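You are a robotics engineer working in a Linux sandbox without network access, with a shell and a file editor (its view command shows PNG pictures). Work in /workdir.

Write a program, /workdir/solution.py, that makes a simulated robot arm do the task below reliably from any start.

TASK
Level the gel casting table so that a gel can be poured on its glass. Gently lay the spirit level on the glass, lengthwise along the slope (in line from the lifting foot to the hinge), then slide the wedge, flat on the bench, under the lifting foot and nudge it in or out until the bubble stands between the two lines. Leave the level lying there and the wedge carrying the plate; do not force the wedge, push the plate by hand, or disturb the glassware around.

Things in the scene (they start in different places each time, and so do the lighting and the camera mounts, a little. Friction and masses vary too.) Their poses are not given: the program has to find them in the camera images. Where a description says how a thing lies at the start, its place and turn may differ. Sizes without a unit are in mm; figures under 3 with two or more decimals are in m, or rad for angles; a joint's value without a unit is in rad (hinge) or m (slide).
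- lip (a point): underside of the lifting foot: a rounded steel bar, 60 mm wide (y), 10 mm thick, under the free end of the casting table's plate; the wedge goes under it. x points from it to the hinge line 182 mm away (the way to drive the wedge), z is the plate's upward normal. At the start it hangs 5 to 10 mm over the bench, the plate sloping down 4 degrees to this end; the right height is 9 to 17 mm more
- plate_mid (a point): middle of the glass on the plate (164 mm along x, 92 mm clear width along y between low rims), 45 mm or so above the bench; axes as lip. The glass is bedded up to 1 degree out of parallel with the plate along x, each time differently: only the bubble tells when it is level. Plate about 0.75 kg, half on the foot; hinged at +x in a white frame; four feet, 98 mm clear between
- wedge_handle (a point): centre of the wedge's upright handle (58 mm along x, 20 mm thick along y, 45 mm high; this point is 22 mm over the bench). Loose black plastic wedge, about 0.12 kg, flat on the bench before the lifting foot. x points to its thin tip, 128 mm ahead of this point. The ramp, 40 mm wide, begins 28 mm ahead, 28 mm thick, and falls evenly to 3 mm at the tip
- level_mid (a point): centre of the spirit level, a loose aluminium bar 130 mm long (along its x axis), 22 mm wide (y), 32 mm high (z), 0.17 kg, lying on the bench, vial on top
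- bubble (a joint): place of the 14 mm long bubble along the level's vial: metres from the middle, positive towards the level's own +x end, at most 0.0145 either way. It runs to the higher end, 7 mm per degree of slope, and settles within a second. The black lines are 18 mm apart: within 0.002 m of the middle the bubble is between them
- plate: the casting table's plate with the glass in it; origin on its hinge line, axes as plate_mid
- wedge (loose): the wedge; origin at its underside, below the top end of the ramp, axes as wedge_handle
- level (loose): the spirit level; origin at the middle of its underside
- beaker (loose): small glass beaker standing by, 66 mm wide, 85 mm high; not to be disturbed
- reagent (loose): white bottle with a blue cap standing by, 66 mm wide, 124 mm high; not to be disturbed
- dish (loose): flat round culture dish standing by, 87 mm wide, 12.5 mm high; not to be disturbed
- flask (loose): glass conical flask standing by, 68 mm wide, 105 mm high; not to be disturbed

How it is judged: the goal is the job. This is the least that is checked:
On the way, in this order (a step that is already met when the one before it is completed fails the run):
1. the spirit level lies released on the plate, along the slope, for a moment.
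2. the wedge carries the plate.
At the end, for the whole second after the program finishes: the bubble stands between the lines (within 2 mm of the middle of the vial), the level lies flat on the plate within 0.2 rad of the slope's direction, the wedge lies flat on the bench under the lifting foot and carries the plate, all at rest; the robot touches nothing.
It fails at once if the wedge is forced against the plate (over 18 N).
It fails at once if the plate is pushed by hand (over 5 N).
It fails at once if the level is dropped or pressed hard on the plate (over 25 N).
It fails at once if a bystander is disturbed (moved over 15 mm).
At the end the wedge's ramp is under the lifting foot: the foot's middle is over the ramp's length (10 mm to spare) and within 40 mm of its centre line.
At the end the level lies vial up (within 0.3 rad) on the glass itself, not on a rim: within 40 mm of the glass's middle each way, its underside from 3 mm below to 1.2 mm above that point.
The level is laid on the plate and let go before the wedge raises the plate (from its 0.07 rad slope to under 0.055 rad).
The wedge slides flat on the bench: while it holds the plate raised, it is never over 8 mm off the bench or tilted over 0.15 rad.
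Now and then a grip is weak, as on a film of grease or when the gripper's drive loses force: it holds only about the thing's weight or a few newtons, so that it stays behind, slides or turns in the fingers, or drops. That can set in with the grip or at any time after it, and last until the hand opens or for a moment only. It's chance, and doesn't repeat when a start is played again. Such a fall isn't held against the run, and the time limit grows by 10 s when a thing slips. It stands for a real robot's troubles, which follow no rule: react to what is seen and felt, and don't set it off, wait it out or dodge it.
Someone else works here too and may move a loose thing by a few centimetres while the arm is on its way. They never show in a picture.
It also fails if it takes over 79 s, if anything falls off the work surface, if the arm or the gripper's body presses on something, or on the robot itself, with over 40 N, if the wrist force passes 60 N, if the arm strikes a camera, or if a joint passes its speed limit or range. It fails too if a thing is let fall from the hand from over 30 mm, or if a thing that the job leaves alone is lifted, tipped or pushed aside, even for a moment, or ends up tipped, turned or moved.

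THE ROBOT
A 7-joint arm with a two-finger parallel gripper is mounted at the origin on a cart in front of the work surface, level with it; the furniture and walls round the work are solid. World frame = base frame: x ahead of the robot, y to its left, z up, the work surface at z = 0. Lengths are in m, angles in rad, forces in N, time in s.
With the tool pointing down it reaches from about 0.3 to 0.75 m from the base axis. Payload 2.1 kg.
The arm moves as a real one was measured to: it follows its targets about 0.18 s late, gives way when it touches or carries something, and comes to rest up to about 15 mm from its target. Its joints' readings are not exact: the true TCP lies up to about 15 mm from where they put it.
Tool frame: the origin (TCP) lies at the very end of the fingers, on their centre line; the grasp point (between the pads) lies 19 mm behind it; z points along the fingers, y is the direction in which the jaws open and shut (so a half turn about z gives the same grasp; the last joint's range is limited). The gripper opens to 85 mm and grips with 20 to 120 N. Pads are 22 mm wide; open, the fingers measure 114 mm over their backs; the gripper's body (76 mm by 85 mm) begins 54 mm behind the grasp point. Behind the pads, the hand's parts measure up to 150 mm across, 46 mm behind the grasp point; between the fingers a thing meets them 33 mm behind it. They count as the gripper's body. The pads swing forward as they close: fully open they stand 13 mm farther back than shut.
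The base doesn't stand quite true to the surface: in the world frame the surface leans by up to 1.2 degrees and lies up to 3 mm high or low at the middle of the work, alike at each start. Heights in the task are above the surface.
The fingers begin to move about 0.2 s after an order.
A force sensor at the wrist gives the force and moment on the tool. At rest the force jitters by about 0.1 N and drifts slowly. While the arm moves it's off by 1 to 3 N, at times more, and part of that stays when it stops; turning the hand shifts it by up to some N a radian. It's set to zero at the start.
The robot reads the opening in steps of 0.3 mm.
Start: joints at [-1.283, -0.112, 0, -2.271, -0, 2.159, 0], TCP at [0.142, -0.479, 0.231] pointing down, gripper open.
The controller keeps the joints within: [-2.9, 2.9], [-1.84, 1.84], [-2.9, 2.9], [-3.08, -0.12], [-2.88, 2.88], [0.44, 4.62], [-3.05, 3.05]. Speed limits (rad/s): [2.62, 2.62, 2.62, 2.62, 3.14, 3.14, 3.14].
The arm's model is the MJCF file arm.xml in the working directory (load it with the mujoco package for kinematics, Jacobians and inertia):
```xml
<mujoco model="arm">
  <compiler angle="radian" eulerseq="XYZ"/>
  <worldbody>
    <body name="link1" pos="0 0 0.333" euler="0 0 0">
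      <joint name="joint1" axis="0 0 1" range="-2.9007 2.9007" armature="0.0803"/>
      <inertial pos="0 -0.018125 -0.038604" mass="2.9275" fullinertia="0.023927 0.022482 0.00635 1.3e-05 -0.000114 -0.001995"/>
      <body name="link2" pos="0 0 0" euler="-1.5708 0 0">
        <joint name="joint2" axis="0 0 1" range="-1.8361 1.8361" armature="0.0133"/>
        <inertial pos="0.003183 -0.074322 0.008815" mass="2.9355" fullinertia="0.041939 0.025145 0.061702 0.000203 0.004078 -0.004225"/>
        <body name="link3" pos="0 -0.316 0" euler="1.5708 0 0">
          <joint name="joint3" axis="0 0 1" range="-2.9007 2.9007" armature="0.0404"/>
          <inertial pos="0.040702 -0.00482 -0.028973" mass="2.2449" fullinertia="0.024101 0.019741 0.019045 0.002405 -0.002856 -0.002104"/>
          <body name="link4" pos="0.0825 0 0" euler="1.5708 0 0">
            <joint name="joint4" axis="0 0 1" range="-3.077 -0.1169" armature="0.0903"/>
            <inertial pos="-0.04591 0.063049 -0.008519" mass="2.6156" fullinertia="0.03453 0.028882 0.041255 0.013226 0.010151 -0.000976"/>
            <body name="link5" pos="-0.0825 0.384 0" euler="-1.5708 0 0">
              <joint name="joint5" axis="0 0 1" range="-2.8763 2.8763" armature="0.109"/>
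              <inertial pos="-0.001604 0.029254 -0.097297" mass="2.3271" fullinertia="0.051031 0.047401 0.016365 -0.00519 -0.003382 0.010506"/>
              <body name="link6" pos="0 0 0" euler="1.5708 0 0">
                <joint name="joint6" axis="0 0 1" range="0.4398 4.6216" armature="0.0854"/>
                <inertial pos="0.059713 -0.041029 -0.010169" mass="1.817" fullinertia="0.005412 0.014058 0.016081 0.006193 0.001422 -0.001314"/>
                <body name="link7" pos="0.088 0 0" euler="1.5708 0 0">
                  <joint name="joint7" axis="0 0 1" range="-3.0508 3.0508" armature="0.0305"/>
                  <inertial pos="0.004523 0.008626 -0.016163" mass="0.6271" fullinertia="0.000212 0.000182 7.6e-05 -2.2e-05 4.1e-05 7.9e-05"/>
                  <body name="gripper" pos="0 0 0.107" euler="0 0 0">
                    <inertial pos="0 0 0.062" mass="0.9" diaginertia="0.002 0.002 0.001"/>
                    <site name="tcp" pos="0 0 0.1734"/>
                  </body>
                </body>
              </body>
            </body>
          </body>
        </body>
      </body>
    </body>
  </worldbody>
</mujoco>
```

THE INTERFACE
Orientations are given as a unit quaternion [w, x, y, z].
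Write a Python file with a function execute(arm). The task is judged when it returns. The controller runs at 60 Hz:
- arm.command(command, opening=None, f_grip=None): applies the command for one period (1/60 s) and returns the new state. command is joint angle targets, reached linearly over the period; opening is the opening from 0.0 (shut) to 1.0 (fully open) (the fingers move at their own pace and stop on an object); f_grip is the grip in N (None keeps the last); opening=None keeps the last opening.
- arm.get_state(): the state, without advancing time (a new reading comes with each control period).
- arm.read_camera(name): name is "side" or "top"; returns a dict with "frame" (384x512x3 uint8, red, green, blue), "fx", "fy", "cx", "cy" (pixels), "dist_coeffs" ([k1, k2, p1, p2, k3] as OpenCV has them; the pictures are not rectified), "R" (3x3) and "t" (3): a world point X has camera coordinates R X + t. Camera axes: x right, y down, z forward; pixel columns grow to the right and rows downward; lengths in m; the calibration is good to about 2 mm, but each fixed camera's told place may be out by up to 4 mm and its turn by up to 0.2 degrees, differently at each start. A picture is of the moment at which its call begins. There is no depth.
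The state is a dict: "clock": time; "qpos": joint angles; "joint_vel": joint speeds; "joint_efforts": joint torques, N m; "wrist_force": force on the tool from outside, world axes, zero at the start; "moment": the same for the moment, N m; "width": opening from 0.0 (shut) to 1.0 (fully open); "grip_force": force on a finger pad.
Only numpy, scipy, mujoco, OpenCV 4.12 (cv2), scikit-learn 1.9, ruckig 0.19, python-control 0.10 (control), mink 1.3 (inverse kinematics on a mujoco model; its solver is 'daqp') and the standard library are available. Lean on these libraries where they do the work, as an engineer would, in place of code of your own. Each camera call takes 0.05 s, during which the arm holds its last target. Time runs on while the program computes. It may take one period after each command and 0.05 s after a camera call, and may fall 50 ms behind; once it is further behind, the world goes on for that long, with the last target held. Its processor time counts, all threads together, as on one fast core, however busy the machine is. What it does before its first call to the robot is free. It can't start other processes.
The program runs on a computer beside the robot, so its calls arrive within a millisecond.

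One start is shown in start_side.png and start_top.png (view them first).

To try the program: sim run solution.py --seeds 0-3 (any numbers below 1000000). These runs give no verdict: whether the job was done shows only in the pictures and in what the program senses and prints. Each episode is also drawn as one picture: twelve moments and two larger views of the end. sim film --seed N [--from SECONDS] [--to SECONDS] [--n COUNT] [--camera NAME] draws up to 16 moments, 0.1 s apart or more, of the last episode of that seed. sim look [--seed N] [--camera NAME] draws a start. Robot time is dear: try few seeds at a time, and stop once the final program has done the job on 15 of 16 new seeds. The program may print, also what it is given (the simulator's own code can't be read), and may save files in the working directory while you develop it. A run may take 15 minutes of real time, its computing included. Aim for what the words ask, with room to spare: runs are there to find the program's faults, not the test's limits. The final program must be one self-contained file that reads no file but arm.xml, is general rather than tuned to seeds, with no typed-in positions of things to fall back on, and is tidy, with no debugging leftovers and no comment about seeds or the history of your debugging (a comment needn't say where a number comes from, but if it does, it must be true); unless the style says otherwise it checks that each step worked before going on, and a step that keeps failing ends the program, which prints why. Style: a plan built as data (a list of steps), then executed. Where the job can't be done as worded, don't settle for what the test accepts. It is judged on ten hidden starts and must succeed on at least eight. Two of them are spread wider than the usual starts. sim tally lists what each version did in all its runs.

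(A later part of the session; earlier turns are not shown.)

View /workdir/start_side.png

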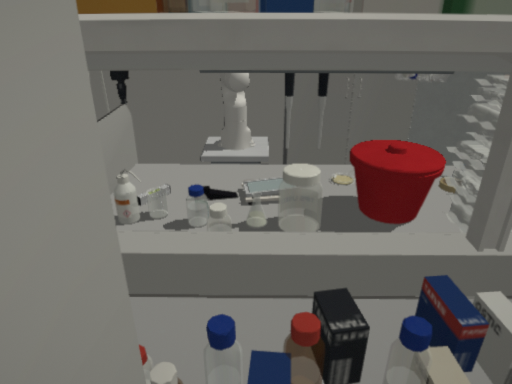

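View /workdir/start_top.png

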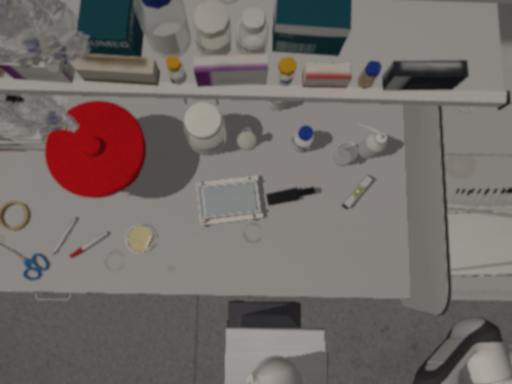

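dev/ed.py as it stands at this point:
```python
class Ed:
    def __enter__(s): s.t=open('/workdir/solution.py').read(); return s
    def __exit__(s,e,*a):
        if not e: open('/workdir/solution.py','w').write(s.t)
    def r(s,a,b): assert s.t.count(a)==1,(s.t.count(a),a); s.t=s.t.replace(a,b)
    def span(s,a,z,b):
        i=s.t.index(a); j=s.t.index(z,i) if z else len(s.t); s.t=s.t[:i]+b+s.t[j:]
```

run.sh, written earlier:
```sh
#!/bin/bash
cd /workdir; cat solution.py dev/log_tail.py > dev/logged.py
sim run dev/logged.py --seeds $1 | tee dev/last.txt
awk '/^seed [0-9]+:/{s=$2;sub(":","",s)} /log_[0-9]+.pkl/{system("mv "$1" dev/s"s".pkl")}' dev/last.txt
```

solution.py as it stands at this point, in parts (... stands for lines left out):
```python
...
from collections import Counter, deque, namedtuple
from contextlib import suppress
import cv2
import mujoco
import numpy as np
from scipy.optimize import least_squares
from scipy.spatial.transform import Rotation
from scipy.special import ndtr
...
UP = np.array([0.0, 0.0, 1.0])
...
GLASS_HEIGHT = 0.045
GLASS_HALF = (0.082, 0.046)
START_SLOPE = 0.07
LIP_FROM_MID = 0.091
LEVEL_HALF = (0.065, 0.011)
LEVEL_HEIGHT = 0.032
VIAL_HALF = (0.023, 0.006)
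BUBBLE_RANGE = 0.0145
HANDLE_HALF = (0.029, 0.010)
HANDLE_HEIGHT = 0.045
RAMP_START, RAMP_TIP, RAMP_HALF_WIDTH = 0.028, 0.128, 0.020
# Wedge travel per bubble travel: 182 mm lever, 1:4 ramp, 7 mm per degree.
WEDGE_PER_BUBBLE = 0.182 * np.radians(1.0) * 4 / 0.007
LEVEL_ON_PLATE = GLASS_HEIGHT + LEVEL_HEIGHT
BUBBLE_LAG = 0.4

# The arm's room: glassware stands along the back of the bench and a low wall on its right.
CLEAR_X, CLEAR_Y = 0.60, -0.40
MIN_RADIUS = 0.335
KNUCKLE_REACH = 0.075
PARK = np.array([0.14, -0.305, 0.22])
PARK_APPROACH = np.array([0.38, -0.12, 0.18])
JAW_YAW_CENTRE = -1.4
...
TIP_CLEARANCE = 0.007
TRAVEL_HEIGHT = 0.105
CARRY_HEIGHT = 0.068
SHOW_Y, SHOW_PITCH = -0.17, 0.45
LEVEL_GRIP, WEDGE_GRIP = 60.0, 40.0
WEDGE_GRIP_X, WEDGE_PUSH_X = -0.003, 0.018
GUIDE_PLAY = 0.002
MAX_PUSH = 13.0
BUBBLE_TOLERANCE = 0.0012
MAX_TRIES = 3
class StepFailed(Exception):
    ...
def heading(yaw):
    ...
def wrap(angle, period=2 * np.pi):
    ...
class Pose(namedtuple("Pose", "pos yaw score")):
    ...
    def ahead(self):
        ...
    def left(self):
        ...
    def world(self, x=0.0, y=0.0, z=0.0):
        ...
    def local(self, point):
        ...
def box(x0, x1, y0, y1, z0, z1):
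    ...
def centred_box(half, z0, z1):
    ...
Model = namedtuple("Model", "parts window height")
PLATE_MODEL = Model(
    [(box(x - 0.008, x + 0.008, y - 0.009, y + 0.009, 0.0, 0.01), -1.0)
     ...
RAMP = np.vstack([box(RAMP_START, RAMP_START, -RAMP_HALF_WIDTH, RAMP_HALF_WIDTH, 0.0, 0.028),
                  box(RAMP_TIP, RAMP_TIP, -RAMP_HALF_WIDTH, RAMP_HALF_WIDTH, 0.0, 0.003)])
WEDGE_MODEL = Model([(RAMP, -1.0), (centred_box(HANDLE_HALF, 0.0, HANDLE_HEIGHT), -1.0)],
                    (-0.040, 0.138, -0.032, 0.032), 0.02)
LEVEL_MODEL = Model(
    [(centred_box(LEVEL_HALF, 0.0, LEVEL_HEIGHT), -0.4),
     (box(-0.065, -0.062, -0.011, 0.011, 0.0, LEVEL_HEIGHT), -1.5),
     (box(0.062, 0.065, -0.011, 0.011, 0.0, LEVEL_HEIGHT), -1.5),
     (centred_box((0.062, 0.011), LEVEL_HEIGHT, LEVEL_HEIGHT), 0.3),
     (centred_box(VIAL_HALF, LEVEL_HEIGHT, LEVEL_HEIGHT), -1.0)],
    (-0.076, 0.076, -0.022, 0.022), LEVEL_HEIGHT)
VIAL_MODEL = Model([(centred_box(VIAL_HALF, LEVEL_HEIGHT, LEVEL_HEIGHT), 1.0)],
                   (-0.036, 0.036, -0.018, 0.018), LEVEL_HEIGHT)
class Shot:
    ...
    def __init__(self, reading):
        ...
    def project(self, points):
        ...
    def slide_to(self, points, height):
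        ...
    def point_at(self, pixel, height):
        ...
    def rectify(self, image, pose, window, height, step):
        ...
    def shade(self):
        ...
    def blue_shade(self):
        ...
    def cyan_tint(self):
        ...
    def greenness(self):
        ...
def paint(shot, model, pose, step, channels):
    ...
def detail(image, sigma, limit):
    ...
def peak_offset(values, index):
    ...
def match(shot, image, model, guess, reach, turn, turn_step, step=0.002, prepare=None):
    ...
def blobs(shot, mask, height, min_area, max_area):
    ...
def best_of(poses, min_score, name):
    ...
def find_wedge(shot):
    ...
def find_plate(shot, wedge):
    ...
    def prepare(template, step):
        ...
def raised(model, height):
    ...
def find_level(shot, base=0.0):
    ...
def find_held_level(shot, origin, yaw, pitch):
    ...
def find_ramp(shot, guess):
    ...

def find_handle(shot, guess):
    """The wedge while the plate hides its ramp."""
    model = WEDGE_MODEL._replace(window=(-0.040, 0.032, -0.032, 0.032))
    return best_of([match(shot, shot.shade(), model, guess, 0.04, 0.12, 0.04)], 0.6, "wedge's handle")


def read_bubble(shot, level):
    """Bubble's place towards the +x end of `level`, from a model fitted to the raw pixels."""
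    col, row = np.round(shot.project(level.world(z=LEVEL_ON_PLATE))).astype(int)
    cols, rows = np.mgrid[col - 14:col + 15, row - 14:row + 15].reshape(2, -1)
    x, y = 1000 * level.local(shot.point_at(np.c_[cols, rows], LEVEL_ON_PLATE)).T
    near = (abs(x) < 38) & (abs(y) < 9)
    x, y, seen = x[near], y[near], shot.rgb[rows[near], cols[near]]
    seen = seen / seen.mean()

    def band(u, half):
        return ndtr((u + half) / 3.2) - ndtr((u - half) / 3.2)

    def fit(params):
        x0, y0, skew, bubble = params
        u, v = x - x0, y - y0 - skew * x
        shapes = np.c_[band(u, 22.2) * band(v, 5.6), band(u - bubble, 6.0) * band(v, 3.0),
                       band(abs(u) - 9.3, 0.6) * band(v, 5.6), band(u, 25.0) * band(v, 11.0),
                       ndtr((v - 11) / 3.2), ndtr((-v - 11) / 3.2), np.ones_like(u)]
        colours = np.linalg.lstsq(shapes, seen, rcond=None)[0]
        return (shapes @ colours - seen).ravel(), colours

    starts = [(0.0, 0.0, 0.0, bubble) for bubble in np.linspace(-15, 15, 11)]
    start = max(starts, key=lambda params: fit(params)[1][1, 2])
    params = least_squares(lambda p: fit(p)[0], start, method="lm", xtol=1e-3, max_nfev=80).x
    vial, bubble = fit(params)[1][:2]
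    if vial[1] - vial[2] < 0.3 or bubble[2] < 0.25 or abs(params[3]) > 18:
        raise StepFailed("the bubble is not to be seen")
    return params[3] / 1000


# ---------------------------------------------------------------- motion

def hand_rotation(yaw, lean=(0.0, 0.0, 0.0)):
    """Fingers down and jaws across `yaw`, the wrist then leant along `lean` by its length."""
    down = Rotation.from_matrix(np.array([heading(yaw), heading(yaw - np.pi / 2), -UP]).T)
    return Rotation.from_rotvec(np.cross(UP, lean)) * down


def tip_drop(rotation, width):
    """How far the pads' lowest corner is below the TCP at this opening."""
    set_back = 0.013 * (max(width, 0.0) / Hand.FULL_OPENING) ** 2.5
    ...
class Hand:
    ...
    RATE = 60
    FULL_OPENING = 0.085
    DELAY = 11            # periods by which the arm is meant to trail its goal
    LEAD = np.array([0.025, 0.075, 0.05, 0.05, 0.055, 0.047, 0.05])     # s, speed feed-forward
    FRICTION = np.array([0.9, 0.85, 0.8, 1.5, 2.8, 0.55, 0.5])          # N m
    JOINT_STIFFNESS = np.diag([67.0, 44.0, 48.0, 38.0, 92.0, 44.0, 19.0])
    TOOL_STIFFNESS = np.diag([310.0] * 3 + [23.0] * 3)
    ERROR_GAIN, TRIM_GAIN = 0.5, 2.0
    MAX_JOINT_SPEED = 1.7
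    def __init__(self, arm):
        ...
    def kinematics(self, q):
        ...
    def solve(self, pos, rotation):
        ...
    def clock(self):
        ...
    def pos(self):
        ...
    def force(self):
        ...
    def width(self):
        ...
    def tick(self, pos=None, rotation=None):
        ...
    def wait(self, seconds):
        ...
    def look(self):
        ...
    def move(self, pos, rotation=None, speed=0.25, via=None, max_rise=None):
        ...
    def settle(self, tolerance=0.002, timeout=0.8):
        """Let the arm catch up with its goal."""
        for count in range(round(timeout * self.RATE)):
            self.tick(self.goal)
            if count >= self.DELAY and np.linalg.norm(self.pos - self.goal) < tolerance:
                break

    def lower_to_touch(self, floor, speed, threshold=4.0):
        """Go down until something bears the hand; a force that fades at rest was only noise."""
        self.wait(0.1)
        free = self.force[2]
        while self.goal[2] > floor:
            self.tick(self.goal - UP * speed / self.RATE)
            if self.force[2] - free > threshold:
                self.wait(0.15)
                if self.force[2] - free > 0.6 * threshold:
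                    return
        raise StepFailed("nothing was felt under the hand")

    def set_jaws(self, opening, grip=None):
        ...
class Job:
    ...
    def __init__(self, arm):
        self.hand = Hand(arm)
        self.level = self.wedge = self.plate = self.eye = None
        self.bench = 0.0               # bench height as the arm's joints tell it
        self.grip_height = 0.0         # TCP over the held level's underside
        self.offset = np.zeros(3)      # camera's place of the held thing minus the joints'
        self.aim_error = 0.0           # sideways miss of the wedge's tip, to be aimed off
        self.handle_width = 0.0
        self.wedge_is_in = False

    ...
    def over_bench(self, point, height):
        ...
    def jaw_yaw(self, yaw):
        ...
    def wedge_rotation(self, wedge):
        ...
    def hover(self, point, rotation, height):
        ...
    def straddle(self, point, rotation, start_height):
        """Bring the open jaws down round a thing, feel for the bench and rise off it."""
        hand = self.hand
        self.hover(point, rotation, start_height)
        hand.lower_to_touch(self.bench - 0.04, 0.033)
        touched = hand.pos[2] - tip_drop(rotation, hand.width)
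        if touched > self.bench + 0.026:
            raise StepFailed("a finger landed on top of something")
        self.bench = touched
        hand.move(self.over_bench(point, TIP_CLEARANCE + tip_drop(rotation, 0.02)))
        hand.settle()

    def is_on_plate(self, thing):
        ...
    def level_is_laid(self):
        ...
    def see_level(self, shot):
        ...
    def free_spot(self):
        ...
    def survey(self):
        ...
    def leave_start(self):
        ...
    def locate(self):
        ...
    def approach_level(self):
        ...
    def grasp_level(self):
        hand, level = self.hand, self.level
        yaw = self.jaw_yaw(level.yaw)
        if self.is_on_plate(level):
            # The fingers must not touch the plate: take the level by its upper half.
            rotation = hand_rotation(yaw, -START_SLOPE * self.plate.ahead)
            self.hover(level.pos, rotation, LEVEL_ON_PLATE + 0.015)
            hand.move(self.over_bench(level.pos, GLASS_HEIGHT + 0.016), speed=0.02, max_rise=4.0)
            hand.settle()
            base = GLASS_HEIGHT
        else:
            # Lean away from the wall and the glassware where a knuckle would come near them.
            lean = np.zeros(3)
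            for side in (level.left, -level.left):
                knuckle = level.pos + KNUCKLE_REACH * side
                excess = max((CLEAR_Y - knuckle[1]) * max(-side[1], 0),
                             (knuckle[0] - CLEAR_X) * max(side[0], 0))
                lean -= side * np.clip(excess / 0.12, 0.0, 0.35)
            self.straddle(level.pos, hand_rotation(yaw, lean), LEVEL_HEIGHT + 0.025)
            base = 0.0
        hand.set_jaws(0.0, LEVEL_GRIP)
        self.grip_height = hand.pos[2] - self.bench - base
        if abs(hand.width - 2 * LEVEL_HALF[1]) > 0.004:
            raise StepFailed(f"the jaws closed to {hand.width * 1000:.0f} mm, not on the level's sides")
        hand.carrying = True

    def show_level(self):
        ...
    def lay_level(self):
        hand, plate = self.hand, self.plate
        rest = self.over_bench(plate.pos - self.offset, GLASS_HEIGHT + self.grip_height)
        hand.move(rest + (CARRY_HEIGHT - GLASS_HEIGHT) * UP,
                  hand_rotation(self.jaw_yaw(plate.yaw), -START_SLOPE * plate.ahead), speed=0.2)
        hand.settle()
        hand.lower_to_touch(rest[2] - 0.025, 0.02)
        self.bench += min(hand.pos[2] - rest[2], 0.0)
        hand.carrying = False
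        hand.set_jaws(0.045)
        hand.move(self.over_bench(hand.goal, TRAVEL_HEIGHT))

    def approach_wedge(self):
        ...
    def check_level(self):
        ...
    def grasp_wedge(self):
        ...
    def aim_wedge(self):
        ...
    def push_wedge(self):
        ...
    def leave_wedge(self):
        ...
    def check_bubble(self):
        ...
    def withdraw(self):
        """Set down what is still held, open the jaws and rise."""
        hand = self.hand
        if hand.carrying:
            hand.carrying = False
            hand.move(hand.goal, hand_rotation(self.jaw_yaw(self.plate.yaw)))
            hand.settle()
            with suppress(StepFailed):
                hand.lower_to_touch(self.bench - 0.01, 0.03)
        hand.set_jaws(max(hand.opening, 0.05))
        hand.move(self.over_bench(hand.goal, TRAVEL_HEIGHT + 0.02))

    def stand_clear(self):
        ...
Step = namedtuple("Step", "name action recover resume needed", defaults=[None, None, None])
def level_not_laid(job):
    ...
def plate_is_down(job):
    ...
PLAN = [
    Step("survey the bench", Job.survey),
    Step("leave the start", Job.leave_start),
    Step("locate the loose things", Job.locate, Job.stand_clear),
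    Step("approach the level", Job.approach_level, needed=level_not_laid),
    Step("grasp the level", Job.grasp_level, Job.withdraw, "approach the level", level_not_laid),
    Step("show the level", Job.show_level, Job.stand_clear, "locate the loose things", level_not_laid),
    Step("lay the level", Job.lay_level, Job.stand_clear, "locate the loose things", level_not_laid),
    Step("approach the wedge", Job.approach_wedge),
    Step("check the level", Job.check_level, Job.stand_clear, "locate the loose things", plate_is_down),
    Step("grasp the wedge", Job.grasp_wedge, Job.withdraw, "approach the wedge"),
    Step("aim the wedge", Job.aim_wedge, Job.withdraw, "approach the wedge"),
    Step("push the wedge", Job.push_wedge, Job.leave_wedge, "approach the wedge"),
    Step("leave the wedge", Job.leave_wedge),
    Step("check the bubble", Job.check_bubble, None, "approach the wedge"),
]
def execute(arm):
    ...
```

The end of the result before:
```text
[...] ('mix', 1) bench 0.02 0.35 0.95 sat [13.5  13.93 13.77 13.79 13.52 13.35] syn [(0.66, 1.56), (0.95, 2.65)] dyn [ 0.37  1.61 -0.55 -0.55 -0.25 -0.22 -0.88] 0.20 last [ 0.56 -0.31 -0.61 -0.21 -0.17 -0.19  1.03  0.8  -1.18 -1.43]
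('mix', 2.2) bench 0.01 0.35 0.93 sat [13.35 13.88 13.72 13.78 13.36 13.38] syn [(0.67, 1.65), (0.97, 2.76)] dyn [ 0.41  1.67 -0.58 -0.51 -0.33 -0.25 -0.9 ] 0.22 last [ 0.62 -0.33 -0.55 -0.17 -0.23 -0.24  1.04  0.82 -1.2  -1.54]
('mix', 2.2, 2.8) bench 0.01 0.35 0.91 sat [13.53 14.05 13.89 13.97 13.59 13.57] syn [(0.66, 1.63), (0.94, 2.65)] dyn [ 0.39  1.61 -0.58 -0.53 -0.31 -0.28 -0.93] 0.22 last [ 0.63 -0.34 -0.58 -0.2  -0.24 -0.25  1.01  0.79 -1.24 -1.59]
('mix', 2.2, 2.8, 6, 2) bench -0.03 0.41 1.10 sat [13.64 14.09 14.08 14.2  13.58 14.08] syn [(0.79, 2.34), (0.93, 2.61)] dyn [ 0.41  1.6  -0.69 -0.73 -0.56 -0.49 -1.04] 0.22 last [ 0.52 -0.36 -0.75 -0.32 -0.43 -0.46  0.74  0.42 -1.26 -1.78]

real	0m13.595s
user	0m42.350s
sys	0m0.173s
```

```bash
cd /workdir/dev; sed -e 's/return p\[3\]/return p/; s/ee\[0\]\[2\]-28/ee[0][2]-36/' est.py | sed '/^def ev/,$d' > est2.py; cat >> est2.py <<'E'
import matplotlib; matplotlib.use('Agg'); import matplotlib.pyplot as plt
f=make('mix',1,2.9);fig,ax=plt.subplots(2,len(SW),figsize=(20,9))
for a,(k,(t,P,tb,D)) in zip(ax.T,SW.items()):
    R=np.array([f(*d) for d in D[:-1]]);s=np.interp(tb[:-1],t,P);sl=np.interp(tb[:-1]-.4,t,P)-s.max();s-=s.max()
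    a[0].plot(s,R[:,0],'.-');a[0].set_title(k);a[0].grid();a[0].set_ylim(-2,4);a[0].set_xlim(-80,2);a[1].plot(sl,R[:,3]+sl/1.7,'.-');a[1].plot(sl,R[:,3]+R[:,0]-R[-1,0]+sl/1.7,'.-');a[1].set_xlim(-25,1);a[1].set_ylim(-3,2);a[1].grid()
plt.tight_layout();plt.savefig('v.png',dpi=80)
E
python3 est2.py
```

View /workdir/dev/v.png

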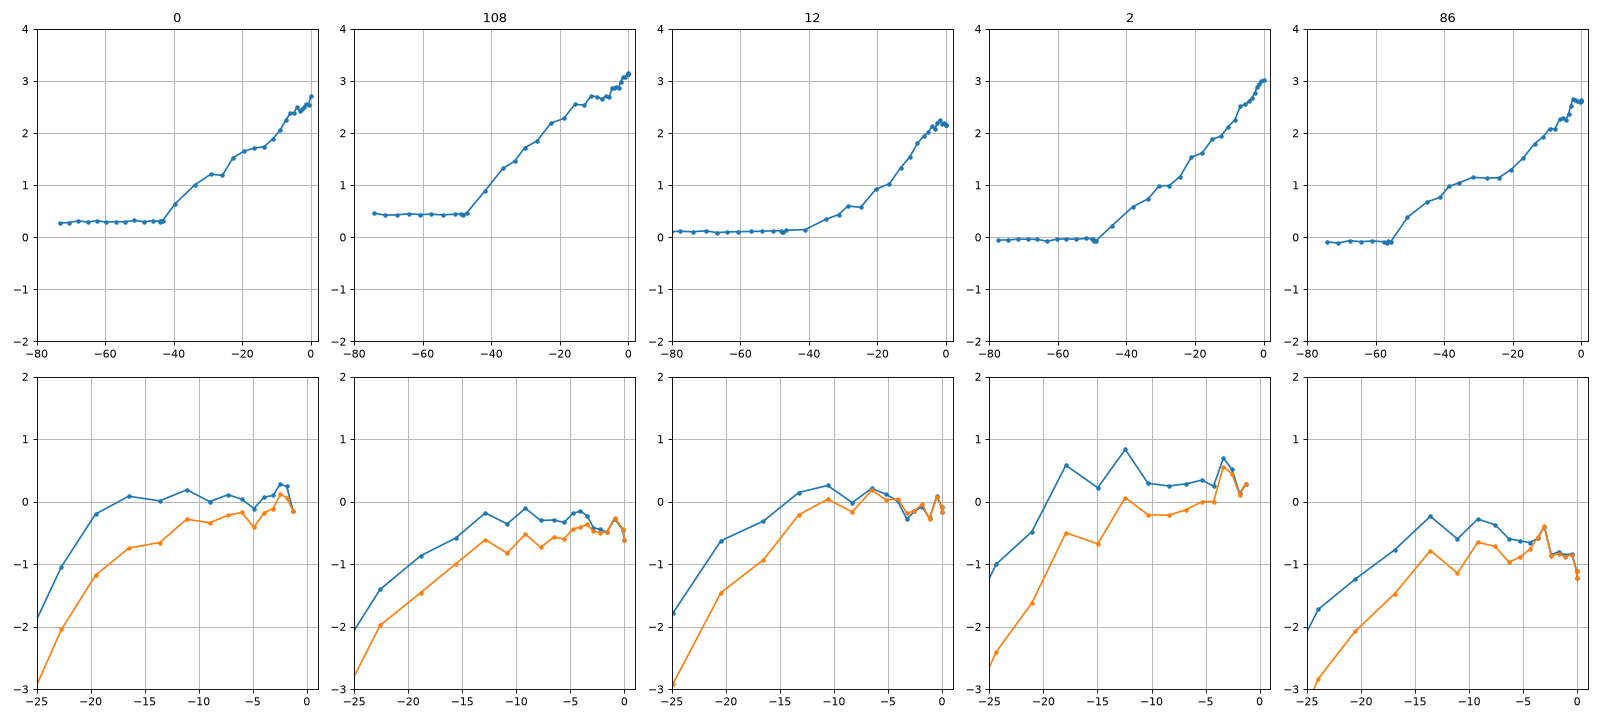

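```bash
cd /workdir/dev; python3 - <<'E'
from ed import Ed
with Ed() as e:
    e.span("def read_bubble","# ---------------------------------------------------------------- motion",'''def read_bubble(shot, level):
    """The bubble's place towards the +x end of the level on the plate.

    A blurred vial and bubble (sizes in mm) are fitted to the raw pixels' share
    of blue, which shadows hardly change.
    """
    col, row = np.round(shot.project(level.world(z=LEVEL_ON_PLATE))).astype(int)
    cols, rows = np.mgrid[col - 14:col + 15, row - 14:row + 15].reshape(2, -1)
    x, y = 1000 * level.local(shot.point_at(np.c_[cols, rows], LEVEL_ON_PLATE)).T
    near = (abs(x) < 38) & (abs(y) < 9)
    x, y = x[near], y[near]
    red, green, blue = shot.rgb[rows[near], cols[near]].T + 1.0
    seen = blue / (red + green)
    seen = seen / np.median(seen[abs(x) > 29])

    def band(u, half):
        return ndtr((u + half) / 2.9) - ndtr((u - half) / 2.9)

    def fit(params):
        x0, y0, skew, bubble = params
        u, v = x - x0, y - y0 - skew * x
        shapes = np.c_[band(u, 22.2) * band(v, 5.6), band(u - bubble, 6.0) * band(v, 3.0),
                       np.ones_like(u)]
        weights = np.linalg.lstsq(shapes, seen, rcond=None)[0]
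        return shapes @ weights - seen, weights

    starts = [(0.0, 0.0, 0.0, bubble) for bubble in np.linspace(-15, 15, 11)]
    start = min(starts, key=lambda params: np.linalg.norm(fit(params)[0]))
    params = least_squares(lambda p: fit(p)[0], start, method="lm", xtol=1e-3, max_nfev=80).x
    vial_weight, bubble_weight, _ = fit(params)[1]
    if vial_weight > -0.3 or bubble_weight < 0.25 or abs(params[3]) > 18:
        raise StepFailed("the bubble is not to be seen")
    return params[3] / 1000


''')
    e.span("# Wedge travel per","LEVEL_ON_PLATE =","")
    e.r("BUBBLE_LAG = 0.4\n","WEDGE_PER_BUBBLE = 1.67    # wedge travel per bubble travel\nBUBBLE_LAG = 0.4           # s\n")
    e.r('''    def lower_to_touch(self, floor, speed, threshold=4.0):
        """Go down until something bears the hand; a force that fades at rest was only noise."""''','''    def lower_to_touch(self, expected, floor, threshold=4.0):
        """Go down, slowly from the expected height on, until something bears the hand.

        A force that fades once the arm has stopped was only the sensor's error.
        """''')
    e.r("            self.tick(self.goal - UP * speed / self.RATE)\n","            speed = np.clip(3.0 * (self.goal[2] - expected), 0.018, 0.04)\n            self.tick(self.goal - UP * speed / self.RATE)\n")
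    e.r("hand.lower_to_touch(self.bench - 0.04, 0.033)","doubt = 0.002 if self.bench_felt else 0.014\n        hand.lower_to_touch(self.bench + doubt + tip_drop(rotation, hand.width), self.bench - 0.04)")
    e.r("if touched > self.bench + 0.026:","if touched > self.bench + doubt + 0.016:")
    e.r("self.bench = touched\n","self.bench, self.bench_felt = touched, True\n")
    e.r("        self.grip_height = 0.0 ","        self.bench_felt = False\n        self.grip_height = 0.0 ")
    e.r("hand.lower_to_touch(rest[2] - 0.025, 0.02)","hand.lower_to_touch(rest[2] + 0.005, rest[2] - 0.03)")
    e.r("hand.lower_to_touch(self.bench - 0.01, 0.03)","hand.lower_to_touch(hand.goal[2], self.bench - 0.01)")
    e.r("hand.set_jaws(0.045)","hand.set_jaws(0.038)")
    e.r("            self.straddle(level.pos, hand_rotation(yaw, lean)","            hand.opening -= 0.05 * np.linalg.norm(lean)\n            self.straddle(level.pos, hand_rotation(yaw, lean)")
    e.r("# Lean away from the wall and the glassware where a knuckle would come near them.","# Where a knuckle would come near the wall or the glassware, lean away and open less.")
E
./run.sh 1,23,200-205
```

```text
seed 1: ran (36.68 s, 0.13 s of it while the program computed)
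  peaks (forces smoothed over 0.04 s; joint_speed as a share of its limit): {'wrist_N': 7.9, 'joint_speed': 0.54}
  printed:
      0.0 survey w85.1 g0 dF[0 0 0] level [ 0.6211 -0.2226] 2.29 s0.87 plate [0.466  0.2568] 1.64
      1.8 leave_start w85.1 g0 dF[3. 5. 2.] 
      1.8 locate w85.1 g0 dF[0. 0. 0.] 
      3.7 approach_level w71.9 g0 dF[2. 4. 6.] level [ 0.621  -0.2225] 2.29 s0.87
      8.4 grasp_level w23.5 g54 dF[4. 3. 8.] bench 0.0116 gh 0.0135
     10.6 show_level w23.5 g54 dF[3. 4. 4.] off [-0.0039 -0.    ]
     16.2 lay_level w37.9 g0 dF[2. 3. 8.] 
     17.7 approach_wedge w60.1 g0 dF[2. 6. 5.] 
     17.7 check_level w60.1 g0 dF[0. 0. 0.] [-0.0068  0.0095] 0.007 s0.78
     22.4 grasp_wedge w19.6 g41 dF[ 5.  3. 13.] bench 0.0053 gh 0.0135
     23.4 aim_wedge w21.7 g0 dF[2. 1. 3.] [-0.1145  0.0004] -0.097 s0.92
     33.0 push_wedge w21.7 g2 dF[1. 6. 1.] 
     35.2 leave_wedge w54.9 g0 dF[2. 7. 3.] 
    The table is level: the bubble reads -0.1 mm from the middle.
     35.2 check_bubble w54.9 g0 dF[0. 0. 0.] 
    log_104319.pkl
seed 23: ran (50.61 s, 0.14 s of it while the program computed)
  peaks (forces smoothed over 0.04 s; joint_speed as a share of its limit): {'wrist_N': 10.48, 'joint_speed': 0.55}; upsets: ['level was moved 27 mm at 2.6 s']
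  printed:
      0.0 survey w85.1 g0 dF[0 0 0] level [ 0.5283 -0.3842] -0.06 s0.63 plate [0.5437 0.2663] 1.37
      1.8 leave_start w85.1 g0 dF[3. 5. 3.] 
      1.8 locate w85.1 g0 dF[0. 0. 0.] 
      3.3 approach_level w71.9 g0 dF[5. 2. 3.] level [ 0.5494 -0.3672] -0.08 s0.63
      7.8 grasp_level w21.4 g20 dF[4. 3. 7.] bench 0.0132 gh 0.0148
      8.3 show_level w11.6 g0 dF[1. 2. 3.] off [0. 0.]
    Could not show the level: the level slipped out of the fingers.
     11.6 locate w50.0 g0 dF[0. 0. 0.] 
     13.4 approach_level w71.9 g0 dF[6. 7. 3.] level [ 0.5521 -0.3815] -0.01 s0.49
     18.5 grasp_level w22.9 g54 dF[4. 3. 7.] bench 0.0134 gh 0.0149
     22.3 show_level w22.9 g55 dF[7. 7. 5.] off [ 0.0036 -0.0002]
     28.2 lay_level w37.9 g0 dF[3. 3. 5.] 
     29.7 approach_wedge w60.1 g0 dF[3. 4. 3.] 
     29.7 check_level w60.1 g0 dF[0. 0. 0.] [-0.001   0.0065] 0.007 s0.74
     34.7 grasp_wedge w19.3 g43 dF[ 7.  3. 10.] bench 0.0052 gh 0.0149
     35.7 aim_wedge w21.4 g0 dF[1. 0. 1.] [-0.1196  0.0019] 0.002 s0.92
     46.9 push_wedge w21.4 g2 dF[2. 5. 3.] 
     49.1 leave_wedge w54.9 g0 dF[2. 7. 2.] 
    The table is level: the bubble reads +0.8 mm from the middle.
     49.1 check_bubble w54.9 g0 dF[0. 0. 0.] 
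    log_63559.pkl
seed 200: ran (38.93 s, 0.14 s of it while the program computed)
  peaks (forces smoothed over 0.04 s; joint_speed as a share of its limit): {'wrist_N': 7.41, 'joint_speed': 0.54}
  printed:
      0.0 survey w85.1 g0 dF[0 0 0] level [ 0.5787 -0.3211] 0.55 s0.77 plate [0.5534 0.1922] 1.41
      2.0 leave_start w85.1 g0 dF[2. 2. 3.] 
      2.0 locate w85.1 g0 dF[0. 0. 0.] 
      3.8 approach_level w71.9 g0 dF[4. 3. 2.] level [ 0.5766 -0.3228] 0.57 s0.63
      8.6 grasp_level w20.6 g61 dF[ 4.  3. 11.] bench 0.0119 gh 0.0092
     11.3 show_level w20.6 g61 dF[2. 3. 4.] off [-0.0002  0.0043]
     16.8 lay_level w37.9 g0 dF[3. 3. 8.] 
     18.4 approach_wedge w60.1 g0 dF[2. 3. 4.] 
     18.4 check_level w60.1 g0 dF[0. 0. 0.] [-0.0015  0.008 ] -0.003 s0.81
     22.8 grasp_wedge w19.6 g42 dF[ 4.  2. 10.] bench 0.0065 gh 0.0092
     23.8 aim_wedge w21.7 g0 dF[2. 1. 1.] [-0.1298  0.0043] 0.005 s0.93
     35.2 push_wedge w21.7 g2 dF[3. 7. 4.] 
     37.4 leave_wedge w54.9 g0 dF[2. 7. 4.] 
    The table is level: the bubble reads -0.1 mm from the middle.
     37.4 check_bubble w54.9 g0 dF[0. 0. 0.] 
    log_69952.pkl
seed 201: ran (39.6 s, 0.13 s of it while the program computed)
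  peaks (forces smoothed over 0.04 s; joint_speed as a share of its limit): {'wrist_N': 12.79, 'joint_speed': 0.54}
  printed:
      0.0 survey w85.1 g0 dF[0 0 0] level [ 0.3759 -0.2016] 0.29 s0.77 plate [0.4576 0.1596] 1.55
      2.0 leave_start w85.1 g0 dF[3. 4. 3.] 
      2.0 locate w85.1 g0 dF[0. 0. 0.] 
      3.4 approach_level w71.9 g0 dF[3. 3. 3.] level [ 0.377  -0.2016] 0.30 s0.30
      8.3 grasp_level w20.6 g60 dF[ 7.  4. 16.] bench 0.0105 gh 0.0087
     11.4 show_level w21.4 g18 dF[4. 4. 2.] off [0.0002 0.0085]
     16.6 lay_level w37.9 g0 dF[ 6.  5. 22.] 
     18.1 approach_wedge w60.1 g0 dF[3. 3. 5.] 
     18.1 check_level w60.1 g0 dF[0. 0. 0.] [-0.0059  0.0054] 0.006 s0.84
     22.6 grasp_wedge w19.6 g39 dF[ 3.  2. 20.] bench 0.0069 gh 0.0087
     23.6 aim_wedge w21.7 g0 dF[1. 1. 1.] [-0.1304  0.0031] 0.010 s0.92
     35.9 push_wedge w21.7 g2 dF[1. 6. 2.] 
     38.1 leave_wedge w54.9 g0 dF[2. 6. 4.] 
    The table is level: the bubble reads +0.1 mm from the middle.
     38.1 check_bubble w54.9 g0 dF[0. 0. 0.] 
    log_130314.pkl
seed 202: ran (37.38 s, 0.12 s of it while the program computed)
  peaks (forces smoothed over 0.04 s; joint_speed as a share of its limit): {'wrist_N': 8.34, 'joint_speed': 0.51}
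  printed:
      0.0 survey w85.1 g0 dF[0 0 0] level [ 0.5138 -0.2559] 1.37 s0.87 plate [0.6279 0.0939] 1.67
      1.8 leave_start w85.1 g0 dF[2. 3. 4.] 
      1.8 locate w85.1 g0 dF[0. 0. 0.] 
      3.3 approach_level w71.9 g0 dF[3. 3. 4.] level [ 0.5138 -0.2559] 1.37 s0.87
      8.2 grasp_level w20.6 g61 dF[ 4.  3. 13.] bench 0.0117 gh 0.0085
     10.3 show_level w20.6 g62 dF[2. 2. 6.] off [0.0032 0.0006]
     15.1 lay_level w37.9 g0 dF[2. 3. 5.] 
     16.6 approach_wedge w60.1 g0 dF[3. 4. 3.] 
     16.6 check_level w60.1 g0 dF[0. 0. 0.] [-0.0027  0.0047] -0.002 s0.84
     21.5 grasp_wedge w19.3 g40 dF[ 4.  2. 20.] bench 0.0088 gh 0.0085
     23.0 aim_wedge w21.4 g0 dF[1. 1. 2.] [-0.1311  0.0018] 0.019 s0.92
     33.7 push_wedge w21.4 g2 dF[1. 6. 1.] 
     35.9 leave_wedge w54.9 g0 dF[2. 7. 4.] 
    The table is level: the bubble reads -0.7 mm from the middle.
     35.9 check_bubble w54.9 g0 dF[0. 0. 0.] 
    log_76772.pkl
seed 203: ran (37.88 s, 0.07 s of it while the program computed)
  peaks (forces smoothed over 0.04 s; joint_speed as a share of its limit): {'wrist_N': 6.99, 'joint_speed': 0.51}; upsets: ['level was moved 23 mm at 2.9 s']
  printed:
      0.0 survey w85.1 g0 dF[0 0 0] level [ 0.5038 -0.1531] 2.27 s0.67 plate [0.5575 0.1969] 1.44
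      1.8 leave_start w85.1 g0 dF[2. 2. 4.] 
      1.8 locate w85.1 g0 dF[0. 0. 0.] 
      3.4 approach_level w71.9 g0 dF[2. 4. 5.] level [ 0.4918 -0.1336] 2.37 s0.78
      8.5 grasp_level w21.4 g57 dF[3. 2. 9.] bench 0.0105 gh 0.0073
     11.1 show_level w21.4 g57 dF[3. 3. 4.] off [0.0024 0.0024]
     16.3 lay_level w37.9 g0 dF[3. 2. 6.] 
     17.9 approach_wedge w60.1 g0 dF[4. 3. 4.] 
     17.9 check_level w60.1 g0 dF[0. 0. 0.] [-0.0062  0.0117] -0.063 s0.79
     22.5 grasp_wedge w19.6 g39 dF[ 4.  4. 19.] bench 0.0067 gh 0.0073
     23.6 aim_wedge w21.7 g0 dF[2. 1. 4.] [-0.1363  0.006 ] 0.018 s0.96
     34.2 push_wedge w21.7 g2 dF[2. 5. 2.] 
     36.4 leave_wedge w54.9 g0 dF[3. 6. 3.] 
    The table is level: the bubble reads -0.9 mm from the middle.
     36.4 check_bubble w54.9 g0 dF[0. 0. 0.] 
    log_91757.pkl
seed 204: ran (37.43 s, 0.07 s of it while the program computed)
  peaks (forces smoothed over 0.04 s; joint_speed as a share of its limit): {'wrist_N': 12.12, 'joint_speed': 0.55}
  printed:
      0.0 survey w85.1 g0 dF[0 0 0] level [ 0.5507 -0.1873] 1.97 s0.72 plate [0.5182 0.2637] 1.40
      1.8 leave_start w85.1 g0 dF[2. 3. 4.] 
      1.8 locate w85.1 g0 dF[0. 0. 0.] 
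      3.5 approach_level w71.9 g0 dF[3. 5. 3.] level [ 0.5506 -0.1867] 1.93 s0.62
      8.3 grasp_level w21.7 g56 dF[ 5.  2. 14.] bench 0.0108 gh 0.0113
     10.4 show_level w21.7 g56 dF[3. 3. 3.] off [0.0019 0.0001]
     16.0 lay_level w37.9 g0 dF[3. 3. 7.] 
     17.5 approach_wedge w60.1 g0 dF[2. 3. 4.] 
     17.5 check_level w60.1 g0 dF[0. 0. 0.] [-0.0052  0.0057] 0.025 s0.82
     22.6 grasp_wedge w19.3 g40 dF[ 8.  3. 17.] bench 0.0050 gh 0.0113
     23.6 aim_wedge w21.4 g0 dF[1. 0. 3.] [-0.113  -0.0008] 0.021 s0.95
     33.8 push_wedge w21.4 g3 dF[3. 6. 4.] 
     36.0 leave_wedge w54.9 g0 dF[3. 8. 3.] 
    The table is level: the bubble reads +0.4 mm from the middle.
     36.0 check_bubble w54.9 g0 dF[0. 0. 0.] 
    log_93410.pkl
seed 205: ran (36.33 s, 0.07 s of it while the program computed)
  peaks (forces smoothed over 0.04 s; joint_speed as a share of its limit): {'wrist_N': 9.48, 'joint_speed': 0.55}; upsets: ['level was moved 21 mm at 3.0 s']
  printed:
      0.0 survey w85.1 g0 dF[0 0 0] level [ 0.5617 -0.1397] 1.92 s0.73 plate [0.5638 0.2598] 1.42
      1.8 leave_start w85.1 g0 dF[2. 2. 3.] 
      1.8 locate w85.1 g0 dF[0. 0. 0.] 
      3.5 approach_level w71.9 g0 dF[4. 2. 4.] level [ 0.5587 -0.1613] 1.87 s0.70
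      8.4 grasp_level w22.4 g55 dF[ 6.  2. 11.] bench 0.0106 gh 0.0122
     10.7 show_level w22.4 g55 dF[4. 4. 3.] off [-0.0003  0.0004]
     16.3 lay_level w37.9 g0 dF[3. 3. 6.] 
     17.7 approach_wedge w60.1 g0 dF[3. 5. 4.] 
     17.7 check_level w60.1 g0 dF[0. 0. 0.] [-0.0048  0.0097] 0.016 s0.80
     22.3 grasp_wedge w19.6 g41 dF[ 5.  3. 11.] bench 0.0051 gh 0.0122
     23.3 aim_wedge w21.7 g0 dF[1. 2. 3.] [-0.1152  0.0014] -0.002 s0.94
     32.7 push_wedge w21.7 g3 dF[3. 7. 4.] 
     34.9 leave_wedge w54.9 g0 dF[2. 9. 4.] 
    The table is level: the bubble reads -0.2 mm from the middle.
     34.9 check_bubble w54.9 g0 dF[0. 0. 0.] 
    log_116269.pkl
seed 1 drawn, picture: /workdir/pics/film_20_1.png
seed 23 drawn, picture: /workdir/pics/film_20_23.png
seed 200 drawn, picture: /workdir/pics/film_20_200.png
seed 201 drawn, picture: /workdir/pics/film_20_201.png
seed 202 drawn, picture: /workdir/pics/film_20_202.png
seed 203 drawn, picture: /workdir/pics/film_20_203.png
seed 204 drawn, picture: /workdir/pics/film_20_204.png
seed 205 drawn, picture: /workdir/pics/film_20_205.png
8 run
```

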